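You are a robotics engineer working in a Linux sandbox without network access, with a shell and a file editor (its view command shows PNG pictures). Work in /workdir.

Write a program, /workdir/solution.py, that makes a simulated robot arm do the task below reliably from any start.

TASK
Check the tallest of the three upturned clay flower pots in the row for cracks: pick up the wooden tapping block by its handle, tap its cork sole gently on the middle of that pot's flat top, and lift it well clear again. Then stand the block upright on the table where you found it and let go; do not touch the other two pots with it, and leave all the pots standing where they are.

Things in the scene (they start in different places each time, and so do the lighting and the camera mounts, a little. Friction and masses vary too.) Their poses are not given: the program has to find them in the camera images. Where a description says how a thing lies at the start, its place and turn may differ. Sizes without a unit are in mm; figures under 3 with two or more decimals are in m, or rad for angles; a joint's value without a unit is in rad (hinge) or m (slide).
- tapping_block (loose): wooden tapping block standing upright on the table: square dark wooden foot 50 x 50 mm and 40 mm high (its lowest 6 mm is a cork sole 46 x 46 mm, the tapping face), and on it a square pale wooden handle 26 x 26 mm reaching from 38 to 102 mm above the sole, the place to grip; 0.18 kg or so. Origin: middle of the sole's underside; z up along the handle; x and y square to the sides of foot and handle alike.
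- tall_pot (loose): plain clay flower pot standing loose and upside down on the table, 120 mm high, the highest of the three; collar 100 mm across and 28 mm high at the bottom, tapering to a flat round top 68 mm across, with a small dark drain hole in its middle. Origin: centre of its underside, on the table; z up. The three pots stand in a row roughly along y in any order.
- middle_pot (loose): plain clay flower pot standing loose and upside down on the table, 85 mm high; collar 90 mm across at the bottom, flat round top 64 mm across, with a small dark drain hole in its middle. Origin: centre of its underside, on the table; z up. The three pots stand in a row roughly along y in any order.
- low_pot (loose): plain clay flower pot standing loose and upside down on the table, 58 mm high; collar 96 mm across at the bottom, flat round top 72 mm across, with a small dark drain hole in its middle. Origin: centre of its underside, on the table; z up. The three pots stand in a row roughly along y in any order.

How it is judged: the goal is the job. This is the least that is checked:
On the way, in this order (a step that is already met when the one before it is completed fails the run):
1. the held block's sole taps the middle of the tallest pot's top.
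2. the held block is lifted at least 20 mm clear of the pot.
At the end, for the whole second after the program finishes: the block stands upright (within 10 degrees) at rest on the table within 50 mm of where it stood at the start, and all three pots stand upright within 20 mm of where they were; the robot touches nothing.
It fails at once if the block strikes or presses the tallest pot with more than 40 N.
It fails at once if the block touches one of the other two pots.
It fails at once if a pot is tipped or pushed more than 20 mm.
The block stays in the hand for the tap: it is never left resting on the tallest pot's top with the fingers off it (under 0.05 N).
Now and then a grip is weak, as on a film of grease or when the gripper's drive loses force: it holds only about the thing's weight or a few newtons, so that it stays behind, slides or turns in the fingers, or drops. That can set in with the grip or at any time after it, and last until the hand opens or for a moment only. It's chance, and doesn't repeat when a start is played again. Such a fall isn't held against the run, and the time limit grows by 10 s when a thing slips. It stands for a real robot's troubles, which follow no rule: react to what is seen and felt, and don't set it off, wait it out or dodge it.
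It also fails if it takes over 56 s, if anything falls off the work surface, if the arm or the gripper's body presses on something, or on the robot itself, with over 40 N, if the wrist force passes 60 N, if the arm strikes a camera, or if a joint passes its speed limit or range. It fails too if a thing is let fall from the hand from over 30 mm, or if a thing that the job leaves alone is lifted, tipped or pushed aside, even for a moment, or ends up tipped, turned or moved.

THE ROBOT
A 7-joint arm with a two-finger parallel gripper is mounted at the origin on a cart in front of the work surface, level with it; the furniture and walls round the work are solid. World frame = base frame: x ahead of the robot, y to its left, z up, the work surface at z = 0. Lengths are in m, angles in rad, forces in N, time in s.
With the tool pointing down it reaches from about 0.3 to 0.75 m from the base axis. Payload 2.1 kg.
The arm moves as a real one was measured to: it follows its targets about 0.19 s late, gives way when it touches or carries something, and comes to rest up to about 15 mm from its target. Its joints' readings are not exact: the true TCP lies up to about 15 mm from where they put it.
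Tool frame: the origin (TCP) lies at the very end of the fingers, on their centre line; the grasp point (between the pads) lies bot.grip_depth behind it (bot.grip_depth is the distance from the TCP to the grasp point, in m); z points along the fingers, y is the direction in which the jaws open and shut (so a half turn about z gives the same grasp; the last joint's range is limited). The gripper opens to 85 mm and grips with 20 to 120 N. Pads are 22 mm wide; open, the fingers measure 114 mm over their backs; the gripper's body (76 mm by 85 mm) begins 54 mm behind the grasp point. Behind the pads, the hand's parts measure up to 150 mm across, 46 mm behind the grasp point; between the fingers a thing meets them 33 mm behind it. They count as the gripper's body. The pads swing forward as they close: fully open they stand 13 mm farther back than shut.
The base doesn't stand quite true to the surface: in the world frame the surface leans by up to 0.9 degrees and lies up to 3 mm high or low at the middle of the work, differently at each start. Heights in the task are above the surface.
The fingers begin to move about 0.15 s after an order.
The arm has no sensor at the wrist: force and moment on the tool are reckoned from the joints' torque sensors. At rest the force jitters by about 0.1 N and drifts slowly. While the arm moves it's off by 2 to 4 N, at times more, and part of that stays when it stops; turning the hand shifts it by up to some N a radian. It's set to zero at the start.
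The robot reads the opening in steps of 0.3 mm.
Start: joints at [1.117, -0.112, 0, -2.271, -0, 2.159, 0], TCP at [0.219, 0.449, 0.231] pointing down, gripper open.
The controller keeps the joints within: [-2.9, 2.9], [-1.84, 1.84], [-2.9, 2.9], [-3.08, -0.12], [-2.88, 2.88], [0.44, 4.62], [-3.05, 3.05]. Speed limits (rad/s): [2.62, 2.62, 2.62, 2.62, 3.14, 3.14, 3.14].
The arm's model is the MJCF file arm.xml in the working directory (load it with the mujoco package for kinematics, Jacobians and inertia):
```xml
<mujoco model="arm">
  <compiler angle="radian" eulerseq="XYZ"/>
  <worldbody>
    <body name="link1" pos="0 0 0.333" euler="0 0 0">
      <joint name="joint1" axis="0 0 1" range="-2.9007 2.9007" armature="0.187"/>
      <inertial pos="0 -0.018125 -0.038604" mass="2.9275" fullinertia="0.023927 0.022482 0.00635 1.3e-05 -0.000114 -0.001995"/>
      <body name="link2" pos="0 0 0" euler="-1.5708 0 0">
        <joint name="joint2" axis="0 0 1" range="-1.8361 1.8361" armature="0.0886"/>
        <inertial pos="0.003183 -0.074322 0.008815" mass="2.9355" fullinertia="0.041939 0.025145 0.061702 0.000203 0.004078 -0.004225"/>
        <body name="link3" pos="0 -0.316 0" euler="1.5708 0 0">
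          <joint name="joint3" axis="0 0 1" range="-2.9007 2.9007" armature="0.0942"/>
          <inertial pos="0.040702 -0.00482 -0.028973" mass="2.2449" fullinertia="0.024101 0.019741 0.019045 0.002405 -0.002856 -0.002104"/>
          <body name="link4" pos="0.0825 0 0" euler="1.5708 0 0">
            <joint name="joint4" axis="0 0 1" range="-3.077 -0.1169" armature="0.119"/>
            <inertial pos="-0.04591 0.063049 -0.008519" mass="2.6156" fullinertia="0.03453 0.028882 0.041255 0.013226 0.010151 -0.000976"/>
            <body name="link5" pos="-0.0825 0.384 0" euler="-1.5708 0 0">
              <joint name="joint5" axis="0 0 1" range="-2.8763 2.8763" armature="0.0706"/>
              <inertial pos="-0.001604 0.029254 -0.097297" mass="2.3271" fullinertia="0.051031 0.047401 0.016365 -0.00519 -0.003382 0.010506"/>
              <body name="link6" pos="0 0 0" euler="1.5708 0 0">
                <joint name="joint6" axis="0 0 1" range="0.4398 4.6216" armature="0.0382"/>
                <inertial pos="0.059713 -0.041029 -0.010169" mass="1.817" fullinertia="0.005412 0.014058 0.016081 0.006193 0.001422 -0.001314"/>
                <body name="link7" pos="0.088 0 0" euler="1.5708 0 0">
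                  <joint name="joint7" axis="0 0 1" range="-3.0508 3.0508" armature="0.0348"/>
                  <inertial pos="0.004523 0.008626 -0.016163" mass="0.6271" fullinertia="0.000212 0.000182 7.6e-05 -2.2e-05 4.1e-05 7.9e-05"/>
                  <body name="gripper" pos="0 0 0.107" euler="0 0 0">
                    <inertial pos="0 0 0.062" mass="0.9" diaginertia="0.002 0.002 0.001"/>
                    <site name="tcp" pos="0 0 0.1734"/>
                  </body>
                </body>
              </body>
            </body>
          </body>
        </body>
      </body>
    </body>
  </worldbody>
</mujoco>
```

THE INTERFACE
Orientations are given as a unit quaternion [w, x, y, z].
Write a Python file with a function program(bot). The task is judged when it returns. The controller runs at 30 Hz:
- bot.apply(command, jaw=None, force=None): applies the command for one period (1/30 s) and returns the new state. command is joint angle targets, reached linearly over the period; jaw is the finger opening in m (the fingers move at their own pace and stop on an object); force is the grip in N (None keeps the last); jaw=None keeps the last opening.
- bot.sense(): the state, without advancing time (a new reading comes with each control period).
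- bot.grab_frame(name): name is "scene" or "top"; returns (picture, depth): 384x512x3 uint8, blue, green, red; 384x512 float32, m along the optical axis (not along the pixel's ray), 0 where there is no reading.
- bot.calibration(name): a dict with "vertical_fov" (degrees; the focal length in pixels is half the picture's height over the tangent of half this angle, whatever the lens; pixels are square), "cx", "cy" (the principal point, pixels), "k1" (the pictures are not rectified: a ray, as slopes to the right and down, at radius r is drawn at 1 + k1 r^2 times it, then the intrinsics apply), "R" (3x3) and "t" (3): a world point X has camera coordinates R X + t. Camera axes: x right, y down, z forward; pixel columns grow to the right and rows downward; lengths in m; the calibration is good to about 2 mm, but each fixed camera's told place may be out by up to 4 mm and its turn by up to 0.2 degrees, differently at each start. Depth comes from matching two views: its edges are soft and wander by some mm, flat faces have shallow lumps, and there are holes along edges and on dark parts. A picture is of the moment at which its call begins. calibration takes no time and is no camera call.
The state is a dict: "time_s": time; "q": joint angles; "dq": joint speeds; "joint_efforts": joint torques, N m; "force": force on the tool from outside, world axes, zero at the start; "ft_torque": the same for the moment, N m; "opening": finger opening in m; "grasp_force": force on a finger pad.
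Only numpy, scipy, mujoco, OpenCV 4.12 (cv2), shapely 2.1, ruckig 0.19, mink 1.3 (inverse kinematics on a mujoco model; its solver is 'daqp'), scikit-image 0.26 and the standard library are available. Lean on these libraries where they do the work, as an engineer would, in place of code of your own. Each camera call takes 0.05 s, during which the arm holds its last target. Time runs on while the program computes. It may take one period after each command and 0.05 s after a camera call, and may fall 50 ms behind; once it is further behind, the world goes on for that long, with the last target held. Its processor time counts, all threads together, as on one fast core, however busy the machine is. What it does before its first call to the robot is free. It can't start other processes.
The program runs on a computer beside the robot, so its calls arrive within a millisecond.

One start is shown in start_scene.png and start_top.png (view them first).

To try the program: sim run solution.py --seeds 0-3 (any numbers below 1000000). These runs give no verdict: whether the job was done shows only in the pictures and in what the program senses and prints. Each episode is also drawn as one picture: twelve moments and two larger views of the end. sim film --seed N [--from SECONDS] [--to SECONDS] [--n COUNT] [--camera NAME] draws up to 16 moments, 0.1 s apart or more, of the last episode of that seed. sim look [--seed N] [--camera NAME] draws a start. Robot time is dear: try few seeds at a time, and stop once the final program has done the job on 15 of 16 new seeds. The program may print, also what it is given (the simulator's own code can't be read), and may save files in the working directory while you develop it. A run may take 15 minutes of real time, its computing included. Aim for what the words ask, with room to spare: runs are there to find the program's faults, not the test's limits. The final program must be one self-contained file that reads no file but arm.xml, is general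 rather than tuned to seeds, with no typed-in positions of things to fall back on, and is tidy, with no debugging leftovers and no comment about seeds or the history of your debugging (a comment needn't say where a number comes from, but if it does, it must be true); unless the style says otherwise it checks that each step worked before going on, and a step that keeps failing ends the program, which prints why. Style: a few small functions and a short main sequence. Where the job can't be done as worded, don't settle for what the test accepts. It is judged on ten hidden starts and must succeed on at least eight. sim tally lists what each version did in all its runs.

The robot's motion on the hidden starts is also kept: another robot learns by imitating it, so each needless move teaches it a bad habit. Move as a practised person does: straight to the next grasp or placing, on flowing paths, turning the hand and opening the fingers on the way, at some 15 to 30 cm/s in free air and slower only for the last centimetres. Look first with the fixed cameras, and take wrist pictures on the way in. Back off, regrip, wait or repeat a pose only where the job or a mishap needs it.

View /workdir/start_scene.png

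View /workdir/start_top.png

```bash
cd /workdir; ls -la; sim --help; sim run --help; sim film --help; sim look --help; nproc
```

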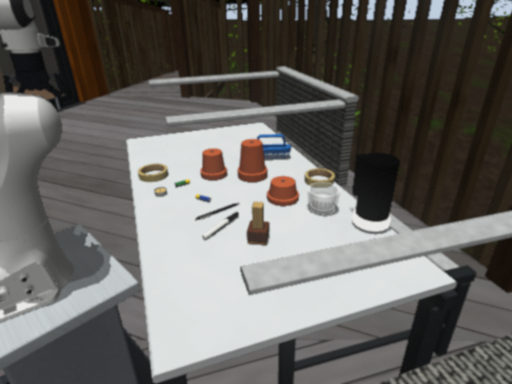

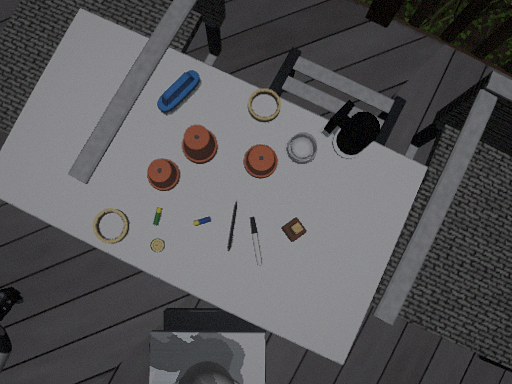

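```text
total 616
drwxr-xr-x  3 agent agent   4096 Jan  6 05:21 .
drwxr-xr-x 23 root  root    4096 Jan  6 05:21 ..
-rw-r--r--  1 agent agent   2521 Jan  1  1970 arm.xml
drwxr-xr-x  2 agent agent   4096 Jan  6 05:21 pics
-rw-r--r--  1 agent agent 255405 Jan  1  1970 start_scene.png
-rw-r--r--  1 agent agent 352578 Jan  1  1970 start_top.png
usage: sim [-h] {run,look,film,tally} ...

positional arguments:
  {run,look,film,tally}

options:
  -h, --help            show this help message and exit
usage: sim run [-h] [--seeds SEEDS] [--film] program

positional arguments:
  program

options:
  -h, --help     show this help message and exit
  --seeds SEEDS
  --film
usage: sim film [-h] [--seed SEED] [--from START] [--to STOP] [--n N]
                [--camera CAMERA]

options:
  -h, --help       show this help message and exit
  --seed SEED
  --from START
  --to STOP
  --n N
  --camera CAMERA
usage: sim look [-h] [--seed SEED] [--camera CAMERA]

options:
  -h, --help       show this help message and exit
  --seed SEED
  --camera CAMERA
4
```

```bash
cd /workdir; mkdir -p data; cat > rec.py <<'E'
import numpy as np, pickle, os, time
def program(bot):
    d={}
    for n in ("scene","top"):
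        d[n]=[bot.grab_frame(n) for _ in range(2)]
        d[n+"_cal"]=bot.calibration(n)
    d["s"]=bot.sense()
    k=len(os.listdir("data"))
    print(k,bot.grip_depth,d["s"],d["scene_cal"],d["top_cal"])
    pickle.dump(d,open("data/%d.pkl"%time.time_ns(),"wb"))
E
sim run rec.py --seeds 0-7; ls data pics; sim tally
```

```text
seed 0: ran (1.5 s)
  peaks (forces smoothed over 0.04 s; joint_speed as a share of its limit): {'wrist_N': 0.04, 'joint_speed': 0.0}
  printed:
    3 0.0187 {'time_s': 0.2, 'q': array([ 1.11697763e+00, -1.08739683e-01, -2.99787944e-05, -2.27142870e+00,
           -4.18741810e-06,  2.15894533e+00, -1.49005739e-06]), 'dq': array([ 0.00032292,  0.00070455, -0.00086792,  0.00039883,  0.00078624,
           -0.00073032,  0.00087973]), 'joint_efforts': array([ -0.11068803, -27.38247058,  -0.23524347,  23.08793442,
             0.66019115,   2.45275176,   0.05936705]), 'force': array([-0.08544495, -0.07730818, -0.05520077]), 'ft_torque': array([0.00334899, 0.01218106, 0.01027231]), 'grasp_force': 0.0, 'opening': 0.08544600000000001} {'vertical_fov': 56.203760199801756, 'cx': 255.58704905707583, 'cy': 192.58333483101617, 'k1': 0.02977217632743833, 'R': array([[ 0.71563147, -0.69766266, -0.03374016],
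           [-0.3542733 , -0.32091929, -0.87835143],
           [ 0.60196513,  0.64052917, -0.47682319]]), 't': array([-0.46118634,  0.18366832,  0.78437942])} {'vertical_fov': 43.208704659809705, 'cx': 253.77453939897742, 'cy': 187.5962436455965, 'k1': -0.11567275014114026, 'R': array([[ 0.00405625, -0.99997312, -0.0061086 ],
           [-0.99036079, -0.00317135, -0.13847545],
           [ 0.13845235,  0.00661141, -0.99034703]]), 't': array([-0.08921909,  0.55661345,  1.27640316])}
seed 1: ran (1.5 s)
  peaks (forces smoothed over 0.04 s; joint_speed as a share of its limit): {'wrist_N': 0.04, 'joint_speed': 0.0}
  printed:
    2 0.0187 {'time_s': 0.2, 'q': array([ 1.11693465e+00, -1.08706932e-01,  5.44474333e-06, -2.27146372e+00,
            2.41654182e-05,  2.15895913e+00,  2.91227457e-05]), 'dq': array([-0.00128556, -0.00054295, -0.00081971, -0.00033981, -0.00040703,
            0.00021501, -0.000513  ]), 'joint_efforts': array([ -0.30287741, -27.03709093,  -0.44334731,  23.20931221,
             0.6595783 ,   2.48208971,   0.05513409]), 'force': array([-0.04103108, -0.0185907 , -0.10651947]), 'ft_torque': array([ 0.00492696,  0.00302581, -0.01093164]), 'grasp_force': 0.0, 'opening': 0.08544600000000001} {'vertical_fov': 56.203760199801756, 'cx': 255.58704905707583, 'cy': 192.58333483101617, 'k1': 0.02977217632743833, 'R': array([[ 0.71816414, -0.69577989, -0.0114286 ],
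           [-0.34708871, -0.34392382, -0.87249403],
           [ 0.60313323,  0.63056066, -0.4884911 ]]), 't': array([-0.47088272,  0.19214141,  0.76294119])} {'vertical_fov': 43.208704659809705, 'cx': 253.77453939897742, 'cy': 187.5962436455965, 'k1': -0.11567275014114026, 'R': array([[-0.01919054, -0.99979236,  0.00685292],
           [-0.99462267,  0.01839272, -0.1019189 ],
           [ 0.10177169, -0.00877195, -0.99476911]]), 't': array([-0.09663822,  0.52925746,  1.28891059])}
seed 2: ran (1.5 s)
  peaks (forces smoothed over 0.04 s; joint_speed as a share of its limit): {'wrist_N': 0.05, 'joint_speed': 0.0}
  printed:
    1 0.0187 {'time_s': 0.2, 'q': array([ 1.11696057e+00, -1.08787609e-01, -3.63968513e-05, -2.27142582e+00,
           -1.03712375e-05,  2.15890454e+00, -2.11163781e-05]), 'dq': array([-0.00039612,  0.00128661,  0.00201546, -0.00018713, -0.0002683 ,
            0.00034037, -0.0003792 ]), 'joint_efforts': array([ -0.03396018, -27.47107195,  -0.14724277,  23.09111009,
             0.65304885,   2.44326585,   0.05071276]), 'force': array([-0.03715405, -0.1392012 , -0.13682041]), 'ft_torque': array([-0.00408931, -0.00149638, -0.01429778]), 'grasp_force': 0.0, 'opening': 0.08544600000000001} {'vertical_fov': 56.203760199801756, 'cx': 255.58704905707583, 'cy': 192.58333483101617, 'k1': 0.02977217632743833, 'R': array([[ 0.72184267, -0.69205599, -0.00128937],
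           [-0.33352228, -0.34624369, -0.876857  ],
           [ 0.6063877 ,  0.63338284, -0.48074956]]), 't': array([-0.47137861,  0.1657908 ,  0.78855701])} {'vertical_fov': 43.208704659809705, 'cx': 253.77453939897742, 'cy': 187.5962436455965, 'k1': -0.11567275014114026, 'R': array([[-0.02887175, -0.99944393, -0.01668121],
           [-0.99021818,  0.03087628, -0.13606841],
           [ 0.1365078 ,  0.0125895 , -0.990559  ]]), 't': array([-0.08379016,  0.54292978,  1.30016321])}
seed 3: ran (1.5 s)
  peaks (forces smoothed over 0.04 s; joint_speed as a share of its limit): {'wrist_N': 0.05, 'joint_speed': 0.0}
  printed:
    0 0.0187 {'time_s': 0.2, 'q': array([ 1.11703969e+00, -1.08748149e-01, -3.28065905e-05, -2.27141774e+00,
            4.89913291e-06,  2.15896616e+00, -2.17583228e-05]), 'dq': array([-0.000259  ,  0.00064272, -0.00058931, -0.00111504,  0.0002423 ,
           -0.00271369,  0.00119685]), 'joint_efforts': array([  0.23649352, -27.43362056,   0.16250143,  23.05860526,
             0.64803157,   2.44955368,   0.07285176]), 'force': array([-0.12413853, -0.11339477,  0.02249653]), 'ft_torque': array([-0.00405595,  0.01230215, -0.00310351]), 'grasp_force': 0.0, 'opening': 0.08544600000000001} {'vertical_fov': 56.203760199801756, 'cx': 255.58704905707583, 'cy': 192.58333483101617, 'k1': 0.02977217632743833, 'R': array([[ 0.74154602, -0.67017184,  0.03129234],
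           [-0.29372888, -0.36623876, -0.88294536],
           [ 0.60318559,  0.64555315, -0.46843172]]), 't': array([-0.46208782,  0.1618541 ,  0.77985433])} {'vertical_fov': 43.208704659809705, 'cx': 253.77453939897742, 'cy': 187.5962436455965, 'k1': -0.11567275014114026, 'R': array([[-0.01239573, -0.99987546, -0.00976777],
           [-0.99058581,  0.01361124, -0.13621483],
           [ 0.13633081,  0.00798734, -0.99063117]]), 't': array([-0.09147287,  0.53888863,  1.29138712])}
seed 4: ran (1.5 s)
  peaks (forces smoothed over 0.04 s; joint_speed as a share of its limit): {'wrist_N': 0.03, 'joint_speed': 0.0}
  printed:
    4 0.0187 {'time_s': 0.2, 'q': array([ 1.11689702e+00, -1.08730563e-01,  4.09430569e-05, -2.27142264e+00,
            3.73943366e-05,  2.15892389e+00, -1.11520943e-05]), 'dq': array([ 0.00160588, -0.00050664,  0.00030301,  0.00081125,  0.00110901,
           -0.00057155, -0.00151273]), 'joint_efforts': array([ -0.15843181, -27.01962081,  -0.29437456,  23.19366391,
             0.68701065,   2.48040354,   0.06059767]), 'force': array([ 0.08984617, -0.04536899, -0.04850003]), 'ft_torque': array([ 0.00011472, -0.01007688, -0.00261074]), 'grasp_force': 0.0, 'opening': 0.08544600000000001} {'vertical_fov': 56.203760199801756, 'cx': 255.58704905707583, 'cy': 192.58333483101617, 'k1': 0.02977217632743833, 'R': array([[ 7.16733032e-01, -6.97347567e-01, -3.62728910e-04],
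           [-3.58808789e-01, -3.68337146e-01, -8.57661938e-01],
           [ 5.97954859e-01,  6.14844792e-01, -5.14213835e-01]]), 't': array([-0.47137808,  0.1837892 ,  0.7768724 ])} {'vertical_fov': 43.208704659809705, 'cx': 253.77453939897742, 'cy': 187.5962436455965, 'k1': -0.11567275014114026, 'R': array([[-0.03134359, -0.99947965,  0.00761678],
           [-0.99077826,  0.0300639 , -0.13211583],
           [ 0.13181809, -0.01168752, -0.99120502]]), 't': array([-0.09201423,  0.5661657 ,  1.27245667])}
seed 5: ran (1.5 s)
  peaks (forces smoothed over 0.04 s; joint_speed as a share of its limit): {'wrist_N': 0.05, 'joint_speed': 0.0}
  printed:
    5 0.0187 {'time_s': 0.2, 'q': array([ 1.11698731e+00, -1.08733307e-01,  2.86960242e-05, -2.27143642e+00,
           -1.23537769e-05,  2.15896267e+00,  3.34063092e-06]), 'dq': array([ 0.00086856, -0.00106647,  0.00196172,  0.00141024, -0.00119476,
           -0.0005058 , -0.00122049]), 'joint_efforts': array([ -0.16508042, -27.47409834,  -0.28501694,  23.04562215,
             0.65893578,   2.46549605,   0.06775633]), 'force': array([-0.02819609, -0.08242377,  0.09685503]), 'ft_torque': array([-0.00846168,  0.00958109,  0.00954597]), 'grasp_force': 0.0, 'opening': 0.08544600000000001} {'vertical_fov': 56.203760199801756, 'cx': 255.58704905707583, 'cy': 192.58333483101617, 'k1': 0.02977217632743833, 'R': array([[ 0.70584009, -0.70803578, -0.02179689],
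           [-0.33434662, -0.30586692, -0.89143579],
           [ 0.62450148,  0.63649883, -0.45262251]]), 't': array([-0.46334624,  0.20920321,  0.74955844])} {'vertical_fov': 43.208704659809705, 'cx': 253.77453939897742, 'cy': 187.5962436455965, 'k1': -0.11567275014114026, 'R': array([[-0.0183932 , -0.9997637 , -0.01158616],
           [-0.9891857 ,  0.01988263, -0.14531461],
           [ 0.14551063,  0.00878806, -0.98931766]]), 't': array([-0.09236326,  0.54897219,  1.29607972])}
seed 6: ran (1.5 s)
  peaks (forces smoothed over 0.04 s; joint_speed as a share of its limit): {'wrist_N': 0.03, 'joint_speed': 0.0}
  printed:
    6 0.0187 {'time_s': 0.2, 'q': array([ 1.11701716e+00, -1.08748323e-01, -4.08778355e-05, -2.27144782e+00,
            1.77762541e-05,  2.15900184e+00, -3.18448767e-06]), 'dq': array([-0.00053331,  0.00045146,  0.00110978,  0.00108771,  0.00326874,
           -0.00150244,  0.0014171 ]), 'joint_efforts': array([ -0.30695423, -27.11035571,  -0.45067255,  23.14666038,
             0.66200463,   2.47534433,   0.05107472]), 'force': array([-0.03133407, -0.02099335, -0.00121004]), 'ft_torque': array([-0.01559389,  0.00998821, -0.00627918]), 'grasp_force': 0.0, 'opening': 0.08544600000000001} {'vertical_fov': 56.203760199801756, 'cx': 255.58704905707583, 'cy': 192.58333483101617, 'k1': 0.02977217632743833, 'R': array([[ 0.71209929, -0.70154914, -0.02726555],
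           [-0.36364014, -0.33533168, -0.86909062],
           [ 0.60056678,  0.62879366, -0.49390088]]), 't': array([-0.46280922,  0.21610604,  0.76957218])} {'vertical_fov': 43.208704659809705, 'cx': 253.77453939897742, 'cy': 187.5962436455965, 'k1': -0.11567275014114026, 'R': array([[ 0.02291167, -0.99972218, -0.00553374],
           [-0.99248998, -0.02207994, -0.12031676],
           [ 0.12016115,  0.00824884, -0.99272013]]), 't': array([-0.12089567,  0.53443483,  1.31145466])}
seed 7: ran (1.5 s)
  peaks (forces smoothed over 0.04 s; joint_speed as a share of its limit): {'wrist_N': 0.04, 'joint_speed': 0.0}
  printed:
    7 0.0187 {'time_s': 0.2, 'q': array([ 1.11696252e+00, -1.08785659e-01,  1.33511205e-05, -2.27144033e+00,
            2.38991393e-05,  2.15896728e+00, -1.83547720e-05]), 'dq': array([-2.60609696e-04, -9.36486493e-04, -5.33593515e-04,  4.50734058e-04,
            1.53153753e-05,  2.22050683e-03, -3.30056749e-04]), 'joint_efforts': array([ -0.02860459, -27.52775522,  -0.13514245,  22.97791856,
             0.64416659,   2.4163149 ,   0.06418581]), 'force': array([-0.07287779,  0.00154947,  0.07367656]), 'ft_torque': array([0.02118121, 0.00589444, 0.00493683]), 'grasp_force': 0.0, 'opening': 0.08544600000000001} {'vertical_fov': 56.203760199801756, 'cx': 255.58704905707583, 'cy': 192.58333483101617, 'k1': 0.02977217632743833, 'R': array([[ 0.69780871, -0.7160873 , -0.01679259],
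           [-0.328339  , -0.29894619, -0.89600484],
           [ 0.6365976 ,  0.63075364, -0.44372664]]), 't': array([-0.47144858,  0.19782173,  0.76681006])} {'vertical_fov': 43.208704659809705, 'cx': 253.77453939897742, 'cy': 187.5962436455965, 'k1': -0.11567275014114026, 'R': array([[-0.01669245, -0.99977326,  0.013221  ],
           [-0.99181887,  0.01488306, -0.12678261],
           [ 0.1265571 , -0.01522915, -0.99184241]]), 't': array([-0.11379267,  0.53655497,  1.27223316])}
8 run
data:
1799212919058436514.pkl
1799212919303787957.pkl
1799212919566895119.pkl
1799212919667222373.pkl
1799212931840180015.pkl
1799212931923622045.pkl
1799212931975167836.pkl
1799212932488832556.pkl

pics:
version 1, rec.py: 8 runs, on seeds 0-7; peak wrist force 0 N, highest fall 0 mm, largest shift of a thing to be left alone 0 mm
The program as it stands hasn't run.
```

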